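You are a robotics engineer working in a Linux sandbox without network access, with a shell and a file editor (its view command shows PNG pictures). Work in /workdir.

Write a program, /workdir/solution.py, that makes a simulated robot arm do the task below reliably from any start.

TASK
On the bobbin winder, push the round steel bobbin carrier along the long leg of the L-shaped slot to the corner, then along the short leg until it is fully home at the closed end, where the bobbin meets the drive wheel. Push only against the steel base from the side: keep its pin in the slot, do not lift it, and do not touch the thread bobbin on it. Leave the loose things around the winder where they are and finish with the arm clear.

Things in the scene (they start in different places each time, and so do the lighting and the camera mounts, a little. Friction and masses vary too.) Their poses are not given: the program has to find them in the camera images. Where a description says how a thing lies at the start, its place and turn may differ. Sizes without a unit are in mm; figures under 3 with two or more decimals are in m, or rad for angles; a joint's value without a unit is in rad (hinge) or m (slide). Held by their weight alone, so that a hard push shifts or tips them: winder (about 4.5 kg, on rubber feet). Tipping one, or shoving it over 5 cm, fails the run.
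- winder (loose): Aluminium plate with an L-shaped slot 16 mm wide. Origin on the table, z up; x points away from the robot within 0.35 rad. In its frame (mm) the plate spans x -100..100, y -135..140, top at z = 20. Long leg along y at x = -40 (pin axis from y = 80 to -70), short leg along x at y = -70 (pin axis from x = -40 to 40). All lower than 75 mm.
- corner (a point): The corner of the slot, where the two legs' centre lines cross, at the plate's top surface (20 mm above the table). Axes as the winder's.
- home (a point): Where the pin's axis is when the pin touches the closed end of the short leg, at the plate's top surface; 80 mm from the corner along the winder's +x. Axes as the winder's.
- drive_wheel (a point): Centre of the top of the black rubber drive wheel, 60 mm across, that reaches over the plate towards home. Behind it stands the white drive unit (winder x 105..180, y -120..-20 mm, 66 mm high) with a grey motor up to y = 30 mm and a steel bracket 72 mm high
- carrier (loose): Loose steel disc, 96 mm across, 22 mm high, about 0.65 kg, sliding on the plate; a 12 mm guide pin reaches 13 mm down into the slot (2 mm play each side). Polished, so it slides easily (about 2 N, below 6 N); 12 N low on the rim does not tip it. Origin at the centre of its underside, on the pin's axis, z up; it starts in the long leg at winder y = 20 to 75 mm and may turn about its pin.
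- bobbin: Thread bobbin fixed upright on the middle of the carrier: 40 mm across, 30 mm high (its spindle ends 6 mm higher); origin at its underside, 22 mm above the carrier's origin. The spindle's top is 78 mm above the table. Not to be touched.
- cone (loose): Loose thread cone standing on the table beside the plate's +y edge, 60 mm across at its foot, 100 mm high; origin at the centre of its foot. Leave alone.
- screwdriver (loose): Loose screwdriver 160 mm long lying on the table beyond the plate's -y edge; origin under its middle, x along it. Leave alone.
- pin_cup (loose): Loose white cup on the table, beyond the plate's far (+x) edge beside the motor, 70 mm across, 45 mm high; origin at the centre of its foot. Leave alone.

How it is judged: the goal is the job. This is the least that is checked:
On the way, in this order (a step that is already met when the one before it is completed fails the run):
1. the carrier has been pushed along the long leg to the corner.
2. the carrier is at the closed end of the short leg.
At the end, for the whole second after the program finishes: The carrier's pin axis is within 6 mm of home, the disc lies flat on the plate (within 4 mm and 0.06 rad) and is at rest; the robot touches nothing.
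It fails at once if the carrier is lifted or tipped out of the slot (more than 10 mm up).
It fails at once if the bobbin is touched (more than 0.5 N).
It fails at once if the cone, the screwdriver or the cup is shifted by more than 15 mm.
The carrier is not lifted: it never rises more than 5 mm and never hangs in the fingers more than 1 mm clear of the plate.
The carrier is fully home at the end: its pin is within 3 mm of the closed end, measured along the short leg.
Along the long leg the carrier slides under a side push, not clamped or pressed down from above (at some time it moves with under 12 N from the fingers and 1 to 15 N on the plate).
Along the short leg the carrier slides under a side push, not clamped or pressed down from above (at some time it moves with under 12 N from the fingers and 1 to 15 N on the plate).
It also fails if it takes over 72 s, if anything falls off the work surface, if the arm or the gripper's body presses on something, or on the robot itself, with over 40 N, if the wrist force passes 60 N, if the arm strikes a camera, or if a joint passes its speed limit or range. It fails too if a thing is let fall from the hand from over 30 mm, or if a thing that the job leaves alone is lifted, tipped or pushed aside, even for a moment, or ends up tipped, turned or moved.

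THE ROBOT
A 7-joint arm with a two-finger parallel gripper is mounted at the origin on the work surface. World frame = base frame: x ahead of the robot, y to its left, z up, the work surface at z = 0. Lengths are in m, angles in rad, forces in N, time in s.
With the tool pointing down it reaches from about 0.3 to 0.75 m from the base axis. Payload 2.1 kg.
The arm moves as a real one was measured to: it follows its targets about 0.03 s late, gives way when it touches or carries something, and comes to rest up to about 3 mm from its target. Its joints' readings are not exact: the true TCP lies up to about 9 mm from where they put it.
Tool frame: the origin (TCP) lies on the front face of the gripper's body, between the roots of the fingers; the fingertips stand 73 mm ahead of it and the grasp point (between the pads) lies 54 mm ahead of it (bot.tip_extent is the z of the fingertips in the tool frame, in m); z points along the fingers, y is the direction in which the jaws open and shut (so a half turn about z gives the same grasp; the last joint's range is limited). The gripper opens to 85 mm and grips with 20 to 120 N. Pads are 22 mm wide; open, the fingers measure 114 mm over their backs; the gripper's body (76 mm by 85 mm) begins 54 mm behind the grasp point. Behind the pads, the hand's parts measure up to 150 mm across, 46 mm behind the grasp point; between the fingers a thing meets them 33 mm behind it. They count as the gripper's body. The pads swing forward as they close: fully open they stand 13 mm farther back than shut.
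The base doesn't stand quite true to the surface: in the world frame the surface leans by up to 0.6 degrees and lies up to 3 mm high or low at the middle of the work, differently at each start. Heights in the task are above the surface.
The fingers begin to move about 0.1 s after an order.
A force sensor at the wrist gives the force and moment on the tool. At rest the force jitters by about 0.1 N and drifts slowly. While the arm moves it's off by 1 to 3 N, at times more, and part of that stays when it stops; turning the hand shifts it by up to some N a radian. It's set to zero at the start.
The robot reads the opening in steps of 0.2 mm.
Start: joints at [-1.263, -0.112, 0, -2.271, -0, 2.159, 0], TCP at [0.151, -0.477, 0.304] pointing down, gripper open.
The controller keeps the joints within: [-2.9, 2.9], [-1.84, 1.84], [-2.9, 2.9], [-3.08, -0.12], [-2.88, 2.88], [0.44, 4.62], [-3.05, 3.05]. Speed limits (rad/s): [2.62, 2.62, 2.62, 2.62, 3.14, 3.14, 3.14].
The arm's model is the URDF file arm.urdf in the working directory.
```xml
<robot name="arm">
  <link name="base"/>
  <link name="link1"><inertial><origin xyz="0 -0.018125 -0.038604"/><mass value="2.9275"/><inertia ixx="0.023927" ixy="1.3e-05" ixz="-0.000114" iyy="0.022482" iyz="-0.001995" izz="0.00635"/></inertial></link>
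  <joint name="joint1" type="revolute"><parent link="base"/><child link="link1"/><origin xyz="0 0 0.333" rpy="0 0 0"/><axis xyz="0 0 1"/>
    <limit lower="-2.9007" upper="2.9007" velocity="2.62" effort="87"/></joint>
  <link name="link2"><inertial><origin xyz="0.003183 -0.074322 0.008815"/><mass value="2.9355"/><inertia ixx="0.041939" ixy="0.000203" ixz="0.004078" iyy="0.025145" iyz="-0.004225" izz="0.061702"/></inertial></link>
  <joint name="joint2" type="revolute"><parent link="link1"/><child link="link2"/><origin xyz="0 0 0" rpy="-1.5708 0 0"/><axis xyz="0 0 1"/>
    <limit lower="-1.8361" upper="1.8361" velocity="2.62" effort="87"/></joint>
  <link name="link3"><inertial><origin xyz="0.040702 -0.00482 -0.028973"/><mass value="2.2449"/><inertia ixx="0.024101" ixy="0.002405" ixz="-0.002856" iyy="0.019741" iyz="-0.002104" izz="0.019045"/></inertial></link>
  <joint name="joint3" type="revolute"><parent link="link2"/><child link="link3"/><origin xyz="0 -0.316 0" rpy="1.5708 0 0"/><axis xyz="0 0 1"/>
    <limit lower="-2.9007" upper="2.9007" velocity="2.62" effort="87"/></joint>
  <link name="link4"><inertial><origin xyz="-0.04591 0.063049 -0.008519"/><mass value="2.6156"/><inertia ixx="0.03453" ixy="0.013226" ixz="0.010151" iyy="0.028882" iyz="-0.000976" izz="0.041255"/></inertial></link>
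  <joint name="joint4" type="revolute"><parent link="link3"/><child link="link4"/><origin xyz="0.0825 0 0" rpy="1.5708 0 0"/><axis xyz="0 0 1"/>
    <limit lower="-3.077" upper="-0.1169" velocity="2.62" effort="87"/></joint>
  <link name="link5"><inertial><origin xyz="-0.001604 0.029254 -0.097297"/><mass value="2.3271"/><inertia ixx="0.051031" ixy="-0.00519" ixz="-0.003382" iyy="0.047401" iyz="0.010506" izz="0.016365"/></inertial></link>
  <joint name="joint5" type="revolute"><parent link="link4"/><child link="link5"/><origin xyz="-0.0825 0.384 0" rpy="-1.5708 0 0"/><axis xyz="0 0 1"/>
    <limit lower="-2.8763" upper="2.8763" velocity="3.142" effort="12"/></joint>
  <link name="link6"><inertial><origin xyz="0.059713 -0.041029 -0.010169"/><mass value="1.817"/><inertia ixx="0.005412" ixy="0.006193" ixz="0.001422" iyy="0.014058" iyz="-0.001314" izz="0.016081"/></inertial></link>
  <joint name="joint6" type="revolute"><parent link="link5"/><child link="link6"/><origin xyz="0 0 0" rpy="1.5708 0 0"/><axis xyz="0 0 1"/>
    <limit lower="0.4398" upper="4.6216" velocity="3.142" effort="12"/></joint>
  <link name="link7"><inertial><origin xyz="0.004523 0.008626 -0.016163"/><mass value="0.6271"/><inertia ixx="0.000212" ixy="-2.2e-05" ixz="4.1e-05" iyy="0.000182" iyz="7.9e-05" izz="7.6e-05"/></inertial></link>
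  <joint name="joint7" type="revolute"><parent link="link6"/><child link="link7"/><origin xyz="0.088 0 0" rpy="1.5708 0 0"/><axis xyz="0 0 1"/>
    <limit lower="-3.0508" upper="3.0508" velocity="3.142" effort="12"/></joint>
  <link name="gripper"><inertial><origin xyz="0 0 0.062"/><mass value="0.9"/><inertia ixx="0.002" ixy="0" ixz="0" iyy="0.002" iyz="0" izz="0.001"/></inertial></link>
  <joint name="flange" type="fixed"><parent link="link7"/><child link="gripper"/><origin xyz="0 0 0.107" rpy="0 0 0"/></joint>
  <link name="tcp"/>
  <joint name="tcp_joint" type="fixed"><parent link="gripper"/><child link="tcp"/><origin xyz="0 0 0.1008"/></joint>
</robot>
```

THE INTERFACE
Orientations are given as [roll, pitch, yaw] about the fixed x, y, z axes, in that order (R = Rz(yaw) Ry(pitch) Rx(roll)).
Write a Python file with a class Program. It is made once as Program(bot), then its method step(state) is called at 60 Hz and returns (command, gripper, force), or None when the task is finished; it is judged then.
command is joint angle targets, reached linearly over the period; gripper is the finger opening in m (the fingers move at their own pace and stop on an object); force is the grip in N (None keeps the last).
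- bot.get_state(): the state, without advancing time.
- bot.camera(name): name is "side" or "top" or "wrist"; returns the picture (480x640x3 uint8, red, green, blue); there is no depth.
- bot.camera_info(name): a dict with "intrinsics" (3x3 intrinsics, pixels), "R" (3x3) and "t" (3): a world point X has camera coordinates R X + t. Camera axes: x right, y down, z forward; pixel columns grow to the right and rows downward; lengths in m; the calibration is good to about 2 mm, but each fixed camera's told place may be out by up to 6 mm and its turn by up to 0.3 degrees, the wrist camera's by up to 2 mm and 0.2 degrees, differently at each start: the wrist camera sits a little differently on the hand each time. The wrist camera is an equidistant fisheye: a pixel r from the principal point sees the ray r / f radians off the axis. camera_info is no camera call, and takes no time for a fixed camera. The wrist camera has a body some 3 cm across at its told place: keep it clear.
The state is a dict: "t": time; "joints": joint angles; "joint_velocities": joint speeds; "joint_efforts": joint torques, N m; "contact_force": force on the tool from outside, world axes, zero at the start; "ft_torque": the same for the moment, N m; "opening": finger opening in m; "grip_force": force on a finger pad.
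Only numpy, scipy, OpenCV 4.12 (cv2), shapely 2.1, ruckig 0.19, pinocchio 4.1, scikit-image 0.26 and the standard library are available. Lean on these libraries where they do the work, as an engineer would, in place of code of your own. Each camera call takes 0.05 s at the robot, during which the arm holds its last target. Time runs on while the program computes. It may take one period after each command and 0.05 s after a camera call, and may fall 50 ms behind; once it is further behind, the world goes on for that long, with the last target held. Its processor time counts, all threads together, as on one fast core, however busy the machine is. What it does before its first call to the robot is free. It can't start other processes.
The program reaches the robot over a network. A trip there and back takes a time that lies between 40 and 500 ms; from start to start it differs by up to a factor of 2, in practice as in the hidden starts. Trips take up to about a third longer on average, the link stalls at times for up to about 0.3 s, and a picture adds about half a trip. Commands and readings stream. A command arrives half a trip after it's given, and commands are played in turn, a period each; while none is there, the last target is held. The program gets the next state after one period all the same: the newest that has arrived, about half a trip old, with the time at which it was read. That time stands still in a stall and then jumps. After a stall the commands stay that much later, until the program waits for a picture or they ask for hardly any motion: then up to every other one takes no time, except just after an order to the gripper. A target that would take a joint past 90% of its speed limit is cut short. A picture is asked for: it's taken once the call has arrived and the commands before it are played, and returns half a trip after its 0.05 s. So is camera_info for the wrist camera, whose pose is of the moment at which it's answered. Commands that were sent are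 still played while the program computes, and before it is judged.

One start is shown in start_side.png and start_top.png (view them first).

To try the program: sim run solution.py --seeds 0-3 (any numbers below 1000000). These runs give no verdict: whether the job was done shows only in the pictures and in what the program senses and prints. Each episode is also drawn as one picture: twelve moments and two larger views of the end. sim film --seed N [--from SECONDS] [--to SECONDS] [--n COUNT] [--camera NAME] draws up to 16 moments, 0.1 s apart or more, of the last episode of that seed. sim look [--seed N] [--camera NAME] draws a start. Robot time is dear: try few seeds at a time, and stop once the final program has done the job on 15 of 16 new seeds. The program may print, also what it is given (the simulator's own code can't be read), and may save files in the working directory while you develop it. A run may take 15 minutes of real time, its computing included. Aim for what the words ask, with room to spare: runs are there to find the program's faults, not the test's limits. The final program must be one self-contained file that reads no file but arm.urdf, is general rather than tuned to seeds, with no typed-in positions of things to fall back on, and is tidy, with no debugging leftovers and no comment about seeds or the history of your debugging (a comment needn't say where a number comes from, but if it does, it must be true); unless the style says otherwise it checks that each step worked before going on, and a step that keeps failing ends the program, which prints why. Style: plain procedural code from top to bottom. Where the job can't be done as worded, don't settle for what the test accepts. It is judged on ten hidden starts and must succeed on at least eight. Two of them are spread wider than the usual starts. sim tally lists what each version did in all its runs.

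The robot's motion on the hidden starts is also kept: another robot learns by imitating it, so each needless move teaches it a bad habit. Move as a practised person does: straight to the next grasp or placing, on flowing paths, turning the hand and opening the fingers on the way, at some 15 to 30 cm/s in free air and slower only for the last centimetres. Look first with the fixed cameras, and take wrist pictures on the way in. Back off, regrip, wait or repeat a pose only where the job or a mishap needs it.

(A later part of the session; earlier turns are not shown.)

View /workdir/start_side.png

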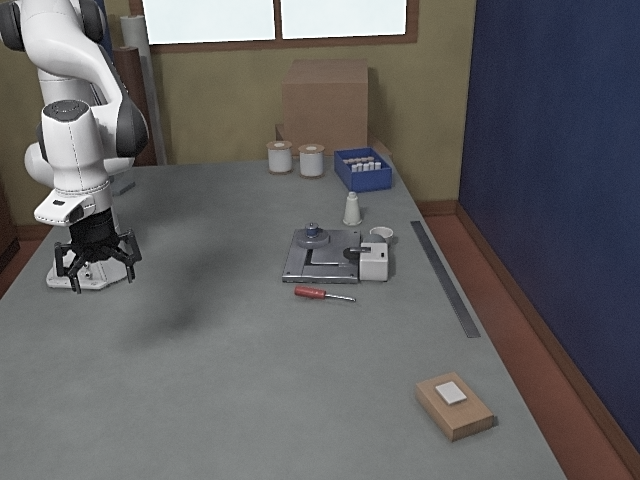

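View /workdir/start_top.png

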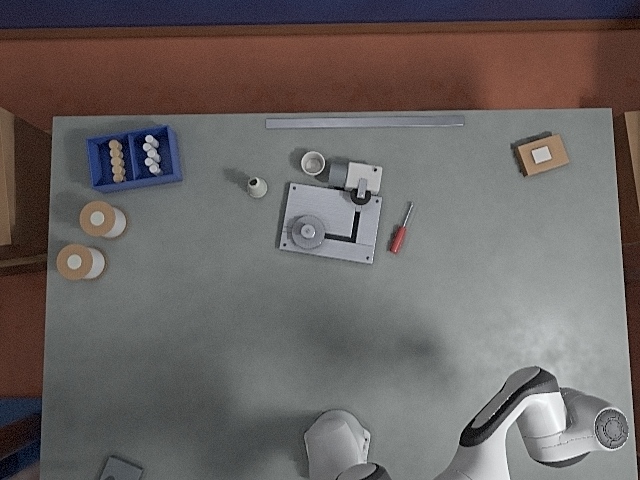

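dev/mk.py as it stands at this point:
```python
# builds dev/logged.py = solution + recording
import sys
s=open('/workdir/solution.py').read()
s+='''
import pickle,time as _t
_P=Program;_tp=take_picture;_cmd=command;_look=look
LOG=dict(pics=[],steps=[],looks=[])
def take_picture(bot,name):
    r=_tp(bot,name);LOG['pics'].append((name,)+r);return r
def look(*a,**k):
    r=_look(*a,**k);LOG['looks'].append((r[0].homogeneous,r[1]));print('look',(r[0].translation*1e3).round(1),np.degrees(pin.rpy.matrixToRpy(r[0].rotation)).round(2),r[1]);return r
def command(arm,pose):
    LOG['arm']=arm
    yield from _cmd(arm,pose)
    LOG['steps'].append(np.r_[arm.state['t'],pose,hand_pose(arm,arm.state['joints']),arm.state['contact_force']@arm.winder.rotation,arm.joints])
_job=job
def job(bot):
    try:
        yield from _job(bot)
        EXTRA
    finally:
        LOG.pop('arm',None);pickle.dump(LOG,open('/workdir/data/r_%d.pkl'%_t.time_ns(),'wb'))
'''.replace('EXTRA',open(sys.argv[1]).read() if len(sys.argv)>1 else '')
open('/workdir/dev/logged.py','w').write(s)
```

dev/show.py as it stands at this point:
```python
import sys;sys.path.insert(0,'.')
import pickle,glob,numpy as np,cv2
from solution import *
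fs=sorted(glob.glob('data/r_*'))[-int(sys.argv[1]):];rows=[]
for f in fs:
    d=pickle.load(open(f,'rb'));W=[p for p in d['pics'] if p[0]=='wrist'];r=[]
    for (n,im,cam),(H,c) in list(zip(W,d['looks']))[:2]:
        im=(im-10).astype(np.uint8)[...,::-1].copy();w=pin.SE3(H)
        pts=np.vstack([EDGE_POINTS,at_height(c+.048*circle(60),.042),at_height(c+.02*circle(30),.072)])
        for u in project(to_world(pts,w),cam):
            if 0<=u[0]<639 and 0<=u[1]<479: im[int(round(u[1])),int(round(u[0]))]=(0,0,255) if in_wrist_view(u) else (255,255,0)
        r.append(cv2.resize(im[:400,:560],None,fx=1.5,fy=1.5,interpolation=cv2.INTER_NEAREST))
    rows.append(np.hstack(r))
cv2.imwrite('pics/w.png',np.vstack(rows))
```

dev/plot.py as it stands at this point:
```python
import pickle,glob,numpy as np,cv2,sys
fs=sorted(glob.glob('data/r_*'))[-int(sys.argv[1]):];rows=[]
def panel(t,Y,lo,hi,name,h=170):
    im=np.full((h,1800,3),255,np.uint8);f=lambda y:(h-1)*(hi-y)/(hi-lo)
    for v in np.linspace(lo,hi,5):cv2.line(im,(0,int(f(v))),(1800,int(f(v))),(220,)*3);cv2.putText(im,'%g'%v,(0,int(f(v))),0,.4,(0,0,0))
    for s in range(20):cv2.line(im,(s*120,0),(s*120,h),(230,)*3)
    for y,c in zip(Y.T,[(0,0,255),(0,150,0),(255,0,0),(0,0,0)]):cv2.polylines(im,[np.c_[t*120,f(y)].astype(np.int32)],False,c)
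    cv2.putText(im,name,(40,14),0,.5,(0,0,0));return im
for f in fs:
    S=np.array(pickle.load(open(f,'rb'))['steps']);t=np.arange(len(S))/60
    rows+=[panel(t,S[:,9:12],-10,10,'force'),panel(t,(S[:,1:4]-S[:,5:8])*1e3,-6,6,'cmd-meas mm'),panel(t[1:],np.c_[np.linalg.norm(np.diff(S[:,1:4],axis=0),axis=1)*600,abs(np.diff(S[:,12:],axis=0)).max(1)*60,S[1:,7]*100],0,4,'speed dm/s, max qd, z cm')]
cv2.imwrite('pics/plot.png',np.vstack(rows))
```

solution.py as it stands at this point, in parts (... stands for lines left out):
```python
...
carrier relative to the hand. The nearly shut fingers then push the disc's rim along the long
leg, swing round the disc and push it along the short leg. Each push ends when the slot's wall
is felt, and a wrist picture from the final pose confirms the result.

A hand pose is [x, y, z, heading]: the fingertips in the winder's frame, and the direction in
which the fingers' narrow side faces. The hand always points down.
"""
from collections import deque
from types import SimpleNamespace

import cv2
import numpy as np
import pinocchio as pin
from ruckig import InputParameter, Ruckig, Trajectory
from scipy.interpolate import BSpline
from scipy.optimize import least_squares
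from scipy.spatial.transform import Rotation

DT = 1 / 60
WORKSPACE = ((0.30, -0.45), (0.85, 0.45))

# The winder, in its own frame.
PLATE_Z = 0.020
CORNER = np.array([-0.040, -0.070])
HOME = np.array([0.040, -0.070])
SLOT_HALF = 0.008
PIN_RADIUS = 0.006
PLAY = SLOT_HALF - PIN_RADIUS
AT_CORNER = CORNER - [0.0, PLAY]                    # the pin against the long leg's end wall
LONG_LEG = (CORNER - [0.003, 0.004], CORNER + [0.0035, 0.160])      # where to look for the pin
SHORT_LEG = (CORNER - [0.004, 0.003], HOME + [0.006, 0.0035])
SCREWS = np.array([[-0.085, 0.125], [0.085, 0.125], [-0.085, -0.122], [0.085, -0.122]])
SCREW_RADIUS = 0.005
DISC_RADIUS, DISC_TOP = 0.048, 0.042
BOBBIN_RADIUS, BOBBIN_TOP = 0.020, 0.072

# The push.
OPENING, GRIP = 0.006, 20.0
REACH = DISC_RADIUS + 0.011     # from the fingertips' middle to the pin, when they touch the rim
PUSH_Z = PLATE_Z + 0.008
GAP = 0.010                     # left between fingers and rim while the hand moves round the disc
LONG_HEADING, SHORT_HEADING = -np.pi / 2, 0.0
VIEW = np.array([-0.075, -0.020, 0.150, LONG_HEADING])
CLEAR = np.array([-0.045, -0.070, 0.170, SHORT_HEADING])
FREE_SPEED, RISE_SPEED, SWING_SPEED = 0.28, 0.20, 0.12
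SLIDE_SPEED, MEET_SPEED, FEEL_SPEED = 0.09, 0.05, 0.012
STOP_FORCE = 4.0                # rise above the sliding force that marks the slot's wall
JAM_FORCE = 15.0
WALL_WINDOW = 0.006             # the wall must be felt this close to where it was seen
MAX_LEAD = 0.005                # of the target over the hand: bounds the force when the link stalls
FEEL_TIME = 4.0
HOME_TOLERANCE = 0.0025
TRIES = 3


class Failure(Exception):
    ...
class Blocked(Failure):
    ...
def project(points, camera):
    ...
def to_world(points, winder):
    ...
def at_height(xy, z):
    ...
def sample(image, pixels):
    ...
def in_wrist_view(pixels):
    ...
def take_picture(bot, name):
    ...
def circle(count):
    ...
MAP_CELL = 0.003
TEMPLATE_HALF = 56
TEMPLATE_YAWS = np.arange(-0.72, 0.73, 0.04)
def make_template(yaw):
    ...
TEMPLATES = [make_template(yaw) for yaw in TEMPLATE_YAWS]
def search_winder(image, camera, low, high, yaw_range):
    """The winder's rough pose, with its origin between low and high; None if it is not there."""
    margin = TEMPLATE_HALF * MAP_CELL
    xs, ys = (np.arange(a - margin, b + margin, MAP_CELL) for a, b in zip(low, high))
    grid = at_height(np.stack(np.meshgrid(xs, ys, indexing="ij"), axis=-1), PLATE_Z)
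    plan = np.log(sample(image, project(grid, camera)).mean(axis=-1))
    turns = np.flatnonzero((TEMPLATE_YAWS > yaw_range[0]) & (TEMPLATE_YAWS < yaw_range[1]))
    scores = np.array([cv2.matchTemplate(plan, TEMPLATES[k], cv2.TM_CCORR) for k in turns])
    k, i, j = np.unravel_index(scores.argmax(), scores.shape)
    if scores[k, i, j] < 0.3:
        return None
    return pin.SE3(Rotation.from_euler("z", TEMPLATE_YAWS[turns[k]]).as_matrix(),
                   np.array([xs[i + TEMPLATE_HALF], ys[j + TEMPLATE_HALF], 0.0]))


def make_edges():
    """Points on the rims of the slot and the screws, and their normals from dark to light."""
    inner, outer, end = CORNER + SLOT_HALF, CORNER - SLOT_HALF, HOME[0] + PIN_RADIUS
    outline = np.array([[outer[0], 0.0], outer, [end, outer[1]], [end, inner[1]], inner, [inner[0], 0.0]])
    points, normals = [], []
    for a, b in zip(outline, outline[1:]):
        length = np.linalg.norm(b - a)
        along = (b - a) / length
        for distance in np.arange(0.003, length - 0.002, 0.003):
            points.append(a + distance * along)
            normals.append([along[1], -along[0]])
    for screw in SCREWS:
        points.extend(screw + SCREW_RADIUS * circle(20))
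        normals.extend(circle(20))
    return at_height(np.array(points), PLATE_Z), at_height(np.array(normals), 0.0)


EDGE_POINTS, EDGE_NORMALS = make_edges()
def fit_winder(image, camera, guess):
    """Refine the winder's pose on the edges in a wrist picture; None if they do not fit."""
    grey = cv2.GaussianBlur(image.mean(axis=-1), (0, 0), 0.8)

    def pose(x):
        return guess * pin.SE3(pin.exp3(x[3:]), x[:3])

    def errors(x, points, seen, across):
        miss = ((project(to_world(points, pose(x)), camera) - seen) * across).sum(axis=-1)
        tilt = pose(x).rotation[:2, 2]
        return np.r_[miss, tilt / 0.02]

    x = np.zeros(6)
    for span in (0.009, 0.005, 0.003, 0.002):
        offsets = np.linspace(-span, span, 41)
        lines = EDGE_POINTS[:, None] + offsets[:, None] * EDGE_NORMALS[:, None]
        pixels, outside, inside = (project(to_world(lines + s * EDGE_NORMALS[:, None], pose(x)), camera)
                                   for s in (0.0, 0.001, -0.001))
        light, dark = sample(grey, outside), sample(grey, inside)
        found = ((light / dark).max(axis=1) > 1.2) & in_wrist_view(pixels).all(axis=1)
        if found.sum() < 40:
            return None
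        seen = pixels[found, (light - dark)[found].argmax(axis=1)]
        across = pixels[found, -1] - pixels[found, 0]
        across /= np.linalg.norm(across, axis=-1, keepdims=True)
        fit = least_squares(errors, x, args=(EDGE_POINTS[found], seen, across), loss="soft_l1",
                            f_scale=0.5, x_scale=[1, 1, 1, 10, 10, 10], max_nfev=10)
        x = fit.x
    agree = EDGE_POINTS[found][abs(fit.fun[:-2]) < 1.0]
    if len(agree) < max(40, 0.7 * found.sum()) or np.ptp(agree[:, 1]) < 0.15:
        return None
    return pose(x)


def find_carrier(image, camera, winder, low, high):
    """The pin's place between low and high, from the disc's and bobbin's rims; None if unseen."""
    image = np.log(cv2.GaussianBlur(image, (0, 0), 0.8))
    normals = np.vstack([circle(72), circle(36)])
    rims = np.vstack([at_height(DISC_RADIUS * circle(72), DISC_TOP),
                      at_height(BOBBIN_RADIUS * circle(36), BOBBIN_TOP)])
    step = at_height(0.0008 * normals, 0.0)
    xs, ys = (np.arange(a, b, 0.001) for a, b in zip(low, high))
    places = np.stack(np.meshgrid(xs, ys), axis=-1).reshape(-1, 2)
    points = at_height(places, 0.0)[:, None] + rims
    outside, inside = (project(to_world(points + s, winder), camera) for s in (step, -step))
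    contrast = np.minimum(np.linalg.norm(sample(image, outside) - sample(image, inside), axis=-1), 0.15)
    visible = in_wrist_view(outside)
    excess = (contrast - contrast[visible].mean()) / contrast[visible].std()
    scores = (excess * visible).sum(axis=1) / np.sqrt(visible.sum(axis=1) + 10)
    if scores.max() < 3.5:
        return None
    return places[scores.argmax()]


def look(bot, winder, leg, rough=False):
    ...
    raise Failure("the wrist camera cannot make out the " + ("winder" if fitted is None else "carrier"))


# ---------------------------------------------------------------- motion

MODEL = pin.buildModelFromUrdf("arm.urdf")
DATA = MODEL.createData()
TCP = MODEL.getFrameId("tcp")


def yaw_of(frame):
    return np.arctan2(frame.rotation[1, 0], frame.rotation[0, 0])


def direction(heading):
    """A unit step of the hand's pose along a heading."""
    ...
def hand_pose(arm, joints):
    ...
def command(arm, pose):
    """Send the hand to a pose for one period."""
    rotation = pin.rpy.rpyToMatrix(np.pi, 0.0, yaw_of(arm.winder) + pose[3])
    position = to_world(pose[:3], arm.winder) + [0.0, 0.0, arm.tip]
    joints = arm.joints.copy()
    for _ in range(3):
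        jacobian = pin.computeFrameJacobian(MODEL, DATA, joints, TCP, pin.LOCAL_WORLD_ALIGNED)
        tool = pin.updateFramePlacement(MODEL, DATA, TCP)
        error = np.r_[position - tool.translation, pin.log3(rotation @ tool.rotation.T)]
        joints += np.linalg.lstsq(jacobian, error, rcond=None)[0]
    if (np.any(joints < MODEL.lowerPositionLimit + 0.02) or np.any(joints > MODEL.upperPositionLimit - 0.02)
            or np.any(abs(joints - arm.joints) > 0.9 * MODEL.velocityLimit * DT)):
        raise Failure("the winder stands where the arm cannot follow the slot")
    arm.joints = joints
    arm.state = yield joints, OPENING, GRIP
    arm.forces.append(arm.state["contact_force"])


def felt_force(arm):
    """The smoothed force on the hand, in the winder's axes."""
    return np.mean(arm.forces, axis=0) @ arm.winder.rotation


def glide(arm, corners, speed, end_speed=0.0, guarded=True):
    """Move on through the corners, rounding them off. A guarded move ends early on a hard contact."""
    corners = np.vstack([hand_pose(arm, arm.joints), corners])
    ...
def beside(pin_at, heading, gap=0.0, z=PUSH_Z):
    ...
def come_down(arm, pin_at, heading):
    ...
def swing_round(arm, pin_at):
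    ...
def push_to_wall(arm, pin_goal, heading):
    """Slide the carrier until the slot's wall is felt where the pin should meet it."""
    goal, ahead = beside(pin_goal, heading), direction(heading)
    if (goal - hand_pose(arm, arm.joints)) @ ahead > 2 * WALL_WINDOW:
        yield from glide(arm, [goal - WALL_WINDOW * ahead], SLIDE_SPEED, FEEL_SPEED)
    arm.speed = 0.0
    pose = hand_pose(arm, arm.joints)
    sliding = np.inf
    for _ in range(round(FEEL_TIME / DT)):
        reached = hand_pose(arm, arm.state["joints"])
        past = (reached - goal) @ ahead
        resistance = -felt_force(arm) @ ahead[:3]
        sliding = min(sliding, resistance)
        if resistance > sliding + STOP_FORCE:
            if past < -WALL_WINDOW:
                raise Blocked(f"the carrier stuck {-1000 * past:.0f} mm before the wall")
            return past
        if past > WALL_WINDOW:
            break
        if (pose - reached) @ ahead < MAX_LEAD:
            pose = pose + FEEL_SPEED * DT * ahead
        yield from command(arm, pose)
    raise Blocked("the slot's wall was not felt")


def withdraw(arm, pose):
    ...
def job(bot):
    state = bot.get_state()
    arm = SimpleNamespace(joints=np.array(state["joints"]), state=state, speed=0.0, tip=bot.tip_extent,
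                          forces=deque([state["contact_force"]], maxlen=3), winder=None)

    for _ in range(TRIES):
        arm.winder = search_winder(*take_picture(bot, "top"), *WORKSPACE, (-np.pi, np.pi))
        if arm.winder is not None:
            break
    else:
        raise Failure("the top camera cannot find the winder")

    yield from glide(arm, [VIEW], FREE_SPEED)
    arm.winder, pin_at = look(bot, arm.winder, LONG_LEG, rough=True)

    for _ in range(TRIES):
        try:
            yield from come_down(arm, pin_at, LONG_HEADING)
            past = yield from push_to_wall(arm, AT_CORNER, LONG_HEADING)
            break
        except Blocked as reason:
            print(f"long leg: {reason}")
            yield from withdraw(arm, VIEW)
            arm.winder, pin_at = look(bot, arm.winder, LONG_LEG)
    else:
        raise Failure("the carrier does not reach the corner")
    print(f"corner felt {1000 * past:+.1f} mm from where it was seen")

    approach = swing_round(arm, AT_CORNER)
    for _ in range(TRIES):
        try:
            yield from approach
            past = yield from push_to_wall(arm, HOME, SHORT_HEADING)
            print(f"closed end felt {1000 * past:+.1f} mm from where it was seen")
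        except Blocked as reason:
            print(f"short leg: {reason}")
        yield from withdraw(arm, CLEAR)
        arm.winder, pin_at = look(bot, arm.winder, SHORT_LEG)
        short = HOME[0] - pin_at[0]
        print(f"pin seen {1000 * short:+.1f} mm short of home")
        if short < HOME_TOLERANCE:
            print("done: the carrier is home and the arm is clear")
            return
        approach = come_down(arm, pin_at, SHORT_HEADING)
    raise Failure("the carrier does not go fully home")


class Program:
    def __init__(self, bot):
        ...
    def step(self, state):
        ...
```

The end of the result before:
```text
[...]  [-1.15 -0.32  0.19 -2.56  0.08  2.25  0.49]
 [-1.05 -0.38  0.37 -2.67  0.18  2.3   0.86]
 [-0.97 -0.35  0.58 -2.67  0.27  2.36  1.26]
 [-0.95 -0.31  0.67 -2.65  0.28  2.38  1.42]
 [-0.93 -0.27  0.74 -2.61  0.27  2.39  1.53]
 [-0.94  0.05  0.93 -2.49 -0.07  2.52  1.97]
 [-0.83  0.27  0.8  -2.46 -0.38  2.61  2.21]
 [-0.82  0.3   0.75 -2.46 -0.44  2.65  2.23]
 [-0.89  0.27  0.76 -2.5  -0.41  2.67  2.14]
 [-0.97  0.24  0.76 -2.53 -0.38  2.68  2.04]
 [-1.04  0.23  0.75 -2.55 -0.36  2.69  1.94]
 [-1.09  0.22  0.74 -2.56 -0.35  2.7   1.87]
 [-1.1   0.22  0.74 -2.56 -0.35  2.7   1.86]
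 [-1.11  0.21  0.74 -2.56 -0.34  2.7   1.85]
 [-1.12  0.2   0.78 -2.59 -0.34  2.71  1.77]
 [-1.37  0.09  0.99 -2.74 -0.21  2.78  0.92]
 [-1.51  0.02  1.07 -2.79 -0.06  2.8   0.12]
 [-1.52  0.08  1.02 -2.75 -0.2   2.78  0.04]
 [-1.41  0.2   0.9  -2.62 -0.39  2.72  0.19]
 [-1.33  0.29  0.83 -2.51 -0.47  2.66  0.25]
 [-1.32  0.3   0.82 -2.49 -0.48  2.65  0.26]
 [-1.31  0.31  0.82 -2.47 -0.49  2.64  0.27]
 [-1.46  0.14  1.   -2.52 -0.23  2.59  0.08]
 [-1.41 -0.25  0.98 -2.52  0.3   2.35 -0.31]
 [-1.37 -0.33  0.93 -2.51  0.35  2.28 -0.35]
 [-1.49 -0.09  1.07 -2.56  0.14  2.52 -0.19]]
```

```bash
cd /workdir; python3 - <<'E'
s=open('solution.py').read()
def rep(a,b):
    global s
    assert a in s,a
    s=s.replace(a,b)
rep("[[-0.085, 0.125], [0.085, 0.125], [-0.085, -0.122], [0.085, -0.122]]","[[-0.085, 0.1258], [0.0857, 0.1258], [-0.085, -0.1202], [0.0855, -0.1225]]")
rep("PLATE_Z = 0.020\n","PLATE_Z = 0.020\nPLATE = np.array([[-0.100, -0.135], [-0.100, 0.140], [0.100, 0.140], [0.100, -0.135]])\n")
a=s.index("def make_edges");b=s.index("    for screw in SCREWS")
s=s[:a]+'''def make_edges():
    """Points on the rims of the slot, the plate and the screws, and their normals from dark to light."""
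    inner, outer, end = CORNER + SLOT_HALF, CORNER - SLOT_HALF, HOME[0] + PIN_RADIUS
    slot = np.array([[outer[0], 0.06], outer, [end, outer[1]], [end, inner[1]], inner, [inner[0], 0.06]])
    points, normals = [], []
    for starts, ends, spacing in ((slot, slot[1:], 0.004), (PLATE, np.roll(PLATE, -1, axis=0), 0.010)):
        for a, b in zip(starts, ends):
            length = np.linalg.norm(b - a)
            along = (b - a) / length
            for distance in np.arange(0.003, length - 0.002, spacing):
                points.append(a + distance * along)
                normals.append([along[1], -along[0]])
'''+s[b:]
rep('''    normals = np.vstack([circle(72), circle(36)])
    rims = np.vstack([at_height(DISC_RADIUS * circle(72), DISC_TOP),
                      at_height(BOBBIN_RADIUS * circle(36), BOBBIN_TOP)])
    step = at_height(0.0008 * normals, 0.0)
''','''    rims = np.vstack([at_height(DISC_RADIUS * circle(60), PLATE_Z),
                      at_height(DISC_RADIUS * circle(60), DISC_TOP),
                      at_height(BOBBIN_RADIUS * circle(30), BOBBIN_TOP)])
    step = at_height(0.0008 * np.vstack([circle(60), circle(60), circle(30)]), 0.0)
''')
rep('''    visible = in_wrist_view(outside)
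''','''    facing = ((winder.actInv(-camera["R"].T @ camera["t"]) - points) * step).sum(axis=-1) > 0
    visible = in_wrist_view(outside) & (facing | (rims[:, 2] > PLATE_Z))
''')
rep("CLEAR = np.array([-0.045, -0.070, 0.170, SHORT_HEADING])","CLEAR = np.array([-0.030, -0.130, 0.190, SHORT_HEADING])")
rep("joints += np.linalg.lstsq(jacobian, error, rcond=None)[0]","joints[MOVING] += np.linalg.solve(jacobian[:, MOVING], error)")
rep('TCP = MODEL.getFrameId("tcp")\n','TCP = MODEL.getFrameId("tcp")\nMOVING = [0, 1, 3, 4, 5, 6]     # joint 3 stays put, which keeps the elbow up\n')
rep("0.09, 0.05, 0.012","0.09, 0.05, 0.015")
rep("WALL_WINDOW = 0.006 ","WALL_WINDOW = 0.007 ")
rep("MAX_LEAD = 0.005 ","MAX_LEAD = 0.006 ")
rep("STOP_FORCE = 4.0 ","STOP_FORCE = 3.5 ")
rep('''def felt_force(arm):
    """The smoothed force on the hand, in the winder's axes."""
    return np.mean(arm.forces, axis=0) @ arm.winder.rotation''','''def felt_force(arm, periods=3):
    """The force on the hand over the last periods, in the winder's axes."""
    return np.median(arm.forces[-periods:], axis=0) @ arm.winder.rotation''')
rep("    sliding = np.inf\n","    sliding = felt_force(arm, periods=30)\n")
rep('''        resistance = -felt_force(arm) @ ahead[:3]
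        sliding = min(sliding, resistance)
        if resistance > sliding + STOP_FORCE:''','''        if (sliding - felt_force(arm)) @ ahead[:3] > STOP_FORCE:''')
rep('deque([state["contact_force"]], maxlen=3)','[state["contact_force"]]')
rep("from collections import deque\n","")
open('solution.py','w').write(s)
E
cat > dev/off.py <<'E'
import sys;sys.path.insert(0,'.')
import pickle,glob,time,numpy as np,cv2
src=open('solution.py').read().replace("    if scores.max() < 3.5:","    far=np.linalg.norm(places-places[scores.argmax()],axis=1)>.004;print('  cs %.1f/%.1f'%(scores.max(),scores[far].max()),end='')\n    if scores.max() < 3.5:").replace("    if len(agree) <","    print('  fit',len(agree),found.sum(),end='')\n    if len(agree) <").replace("    if scores[k, i, j] <","    print('  ts %.2f'%scores.max(),end='')\n    if scores[k, i, j] <")
exec(src)
np.set_printoptions(precision=1,suppress=True,linewidth=150)
for f in sorted(glob.glob('data/r_*'))[-int(sys.argv[1]):]:
    d=pickle.load(open(f,'rb'));W=[p for p in d['pics'] if p[0]=='wrist']
    w=search_winder(*d['pics'][0][1:],*WORKSPACE,(-4,4));print()
    for i,(n,im,cam) in enumerate(W):
        class B:
            camera=lambda n:im-10
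            camera_info=lambda n:cam
        t0=time.process_time()
        try: w,c=look(B,w,SHORT_LEG if i else LONG_LEG,i==0)
        except Failure as e: print(e);continue
        print('',w.translation*1e3,np.degrees(pin.rpy.matrixToRpy(w.rotation)),c*1e3,'%.2f'%(time.process_time()-t0))
E
python3 dev/off.py 3
cat > dev/kin.py <<'E'
import sys;sys.path.insert(0,'.')
from solution import *
import itertools
np.set_printoptions(precision=2,suppress=True,linewidth=150)
for x,y,a in itertools.product((.40,.55,.72),(-.25,.25),(-.45,.45)):
    q=np.array([-1.263,-.112,0,-2.271,0,2.159,0]);z=np.zeros(3)
    arm=SimpleNamespace(joints=q,state=None,speed=0.,tip=.0726,forces=[z],winder=pin.SE3(pin.rpy.rpyToMatrix(0,0,a),np.array([x,y,0])))
    def g():
        yield from glide(arm,[VIEW],FREE_SPEED);yield from come_down(arm,np.array([-.04,.075]),LONG_HEADING)
        yield from glide(arm,[beside(AT_CORNER,LONG_HEADING)],SLIDE_SPEED);yield from swing_round(arm,AT_CORNER)
        yield from glide(arm,[beside(HOME,0)],SLIDE_SPEED);yield from withdraw(arm,CLEAR)
    G=g();Q=[next(G)[0]]
    try:
        while 1:Q.append(G.send(dict(contact_force=z))[0])
    except StopIteration:pass
    except Failure as e:print(e)
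    Q=np.array(Q);print(x,y,a,len(Q),(abs(np.diff(Q,axis=0)).max(0)*60/MODEL.velocityLimit),np.minimum(Q-MODEL.lowerPositionLimit,MODEL.upperPositionLimit-Q).min(0))
E
python3 dev/kin.py
```

```text
  ts 1.31
  ts 0.99  fit 174 178  cs 16.0/8.1 [526.9 -40.2   2. ] [  0.4  -0.7 -17.3] [-40.  60.] 0.13
  fit 167 174  cs 6.3/6.0 [524.5 -36.1  -0.8] [  0.   -0.3 -17.2] [ 40. -72.] 0.08
  fit 171 172  cs 6.2/5.7 [523.8 -35.8  -2.5] [  0.2  -0.  -17.2] [ 36. -68.] 0.09
  ts 0.90
  ts 0.55  fit 161 162  cs 18.2/7.7 [584.9  22.4   2.9] [ 0.  -0.4 17.2] [-40.  43.] 0.14
  fit 158 162  cs 9.3/6.5 [583.9  23.5   0.1] [ 0.7  0.3 17.3] [ 41. -71.] 0.09
  fit 161 164  cs 7.6/5.0 [583.9  23.5  -0.2] [ 0.9  0.3 17.4] [ 41. -72.] 0.08
  fit 157 163  cs 8.7/6.1 [584.2  23.5   0.2] [ 0.9  0.  17.4] [ 41. -72.] 0.08
  ts 1.20
  ts 1.01  fit 179 183  cs 14.7/7.5 [ 468.7 -137.7    5.5] [  0.4  -0.3 -20. ] [-39.  70.] 0.12
  fit 173 173  cs 6.0/5.8 [ 468.5 -136.3    4.4] [  0.3  -0.5 -20.1] [ 35. -71.] 0.08
  fit 171 171  cs 5.6/5.0 [ 468.6 -136.6    5.3] [ -0.1  -0.7 -20.1] [ 39. -67.] 0.08
  fit 169 169  cs 5.3/4.9 [ 468.6 -136.5    4.9] [  0.1  -0.6 -20. ] [ 36. -71.] 0.08
0.4 -0.25 -0.45 542 [0.25 0.27 0.   0.2  0.   0.2  0.64] [1.64 1.54 2.9  0.28 2.88 1.72 1.27]
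0.4 -0.25 0.45 535 [0.22 0.24 0.   0.26 0.   0.27 0.63] [1.64 1.49 2.9  0.13 2.88 1.72 1.79]
0.4 0.25 -0.45 640 [0.42 0.33 0.   0.33 0.   0.21 0.53] [1.64 0.9  2.9  0.04 2.88 1.65 0.28]
0.4 0.25 0.45 628 [0.39 0.29 0.   0.27 0.   0.18 0.63] [1.64 1.   2.9  0.08 2.88 1.7  1.05]
0.55 -0.25 -0.45 564 [0.22 0.22 0.   0.17 0.   0.13 0.61] [1.64 1.37 2.9  0.67 2.88 1.72 1.21]
0.55 -0.25 0.45 560 [0.21 0.15 0.   0.25 0.   0.21 0.61] [1.64 1.23 2.9  0.58 2.88 1.6  1.97]
0.55 0.25 -0.45 650 [0.32 0.32 0.   0.39 0.   0.15 0.55] [1.64 1.11 2.9  0.24 2.88 1.72 0.43]
0.55 0.25 0.45 639 [0.3  0.22 0.   0.23 0.   0.13 0.61] [1.64 1.3  2.9  0.3  2.88 1.72 1.25]
0.72 -0.25 -0.45 595 [0.21 0.23 0.   0.28 0.   0.11 0.59] [1.64 0.92 2.9  0.77 2.88 1.52 1.17]
the winder stands where the arm cannot follow the slot
0.72 -0.25 0.45 551 [0.21 0.32 0.   0.76 0.   0.36 0.6 ] [1.64 0.63 2.9  0.55 2.88 1.36 2.1 ]
the winder stands where the arm cannot follow the slot
0.72 0.25 -0.45 260 [0.27 0.55 0.   0.89 0.   0.28 0.3 ] [1.64 0.94 2.9  0.43 2.88 1.46 0.58]
0.72 0.25 0.45 659 [0.26 0.24 0.   0.35 0.   0.14 0.59] [1.64 0.91 2.9  0.48 2.88 1.42 1.4 ]
```

```bash
cd /workdir; sed -i 's/\[\[-.06,.0,.1,0\],\[-.06,.03,.028,0\]\]/[[-.06,.05,.15,0],[-.06,.05,.028,0]]/' dev/touch.txt; python3 dev/mk.py dev/touch.txt; sim run dev/logged.py --seeds 3-6; python3 dev/off.py 4; python3 dev/show.py 4; python3 dev/plot.py 4
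```

View /workdir/pics/w.png

View /workdir/pics/plot.png

```text
seed 3: ran (16.94 s)
  peaks (forces smoothed over 0.04 s; joint_speed as a share of its limit): {'wrist_N': 7.41, 'joint_speed': 0.65}
  printed:
    look [511.2  43.3   1.1] [-0.1  -1.08  2.39] [-0.041  0.043]
    corner felt +1.1 mm from where it was seen
    closed end felt -0.8 mm from where it was seen
    look [ 5.107e+02  4.440e+01 -2.000e-01] [ 0.61 -1.32  2.65] [ 0.041 -0.071]
    pin seen -1.0 mm short of home
    done: the carrier is home and the arm is clear
    touch z 20.236144456768244
seed 4: ran (17.51 s, 0.21 s of it while the program computed)
  peaks (forces smoothed over 0.04 s; joint_speed as a share of its limit): {'wrist_N': 7.55, 'joint_speed': 0.58}
  printed:
    look [648.2 104.4   5.2] [  0.06  -0.13 -17.54] [-0.04  0.04]
    corner felt +1.2 mm from where it was seen
    closed end felt -0.5 mm from where it was seen
    look [646.  106.1   4.1] [  0.41  -0.29 -17.4 ] [ 0.041 -0.07 ]
    pin seen -1.0 mm short of home
    done: the carrier is home and the arm is clear
    touch z 22.530903683762233
seed 5: ran (17.18 s, 0.17 s of it while the program computed)
  peaks (forces smoothed over 0.04 s; joint_speed as a share of its limit): {'wrist_N': 7.69, 'joint_speed': 0.6}
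  printed:
    look [605.6  -3.1   1.6] [ 0.65 -0.6  -9.61] [-0.041  0.041]
    corner felt +2.1 mm from where it was seen
    closed end felt -0.9 mm from where it was seen
    look [603.4  -1.5   0.8] [ 0.99 -0.54 -9.4 ] [ 0.041 -0.071]
    pin seen -1.0 mm short of home
    done: the carrier is home and the arm is clear
    touch z 22.261406369204483
seed 6: ran (17.63 s, 0.18 s of it while the program computed)
  peaks (forces smoothed over 0.04 s; joint_speed as a share of its limit): {'wrist_N': 7.37, 'joint_speed': 0.61}
  printed:
    look [ 608.1 -125.3    7.7] [ 0.14 -0.   -5.8 ] [-0.04   0.055]
    corner felt -0.0 mm from where it was seen
    closed end felt -1.1 mm from where it was seen
    look [ 607.6 -122.4    7.2] [-0.1  -0.32 -5.68] [ 0.041 -0.072]
    pin seen -1.0 mm short of home
    done: the carrier is home and the arm is clear
    touch z 19.08619001109152
seed 3 drawn, picture: /workdir/pics/film_18_3.png
seed 4 drawn, picture: /workdir/pics/film_18_4.png
seed 5 drawn, picture: /workdir/pics/film_18_5.png
seed 6 drawn, picture: /workdir/pics/film_18_6.png
4 run
  ts 1.29
  ts 0.94  fit 158 167  cs 15.5/6.5 [605.6  -3.1   1.6] [ 0.6 -0.6 -9.6] [-41.  41.] 0.15
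  fit 189 194  cs 12.1/8.6 [603.4  -1.5   0.8] [ 1.  -0.5 -9.4] [ 41. -71.] 0.09
  ts 1.11
  ts 1.05  fit 152 173  cs 15.8/7.8 [511.2  43.3   1.1] [-0.1 -1.1  2.4] [-41.  43.] 0.13
  fit 186 191  cs 11.9/7.5 [510.7  44.4  -0.2] [ 0.6 -1.3  2.6] [ 41. -71.] 0.09
  ts 1.24
  ts 0.57  fit 171 174  cs 17.7/9.3 [648.2 104.4   5.2] [  0.1  -0.1 -17.5] [-40.  40.] 0.13
  fit 195 201  cs 11.6/7.3 [646.  106.1   4.1] [  0.4  -0.3 -17.4] [ 41. -70.] 0.09
  ts 0.89
  ts 0.90  fit 172 176  cs 13.3/5.7 [ 608.1 -125.3    7.7] [ 0.1 -0.  -5.8] [-40.  55.] 0.13
  fit 191 198  cs 11.5/7.8 [ 607.6 -122.4    7.2] [-0.1 -0.3 -5.7] [ 41. -72.] 0.09
```

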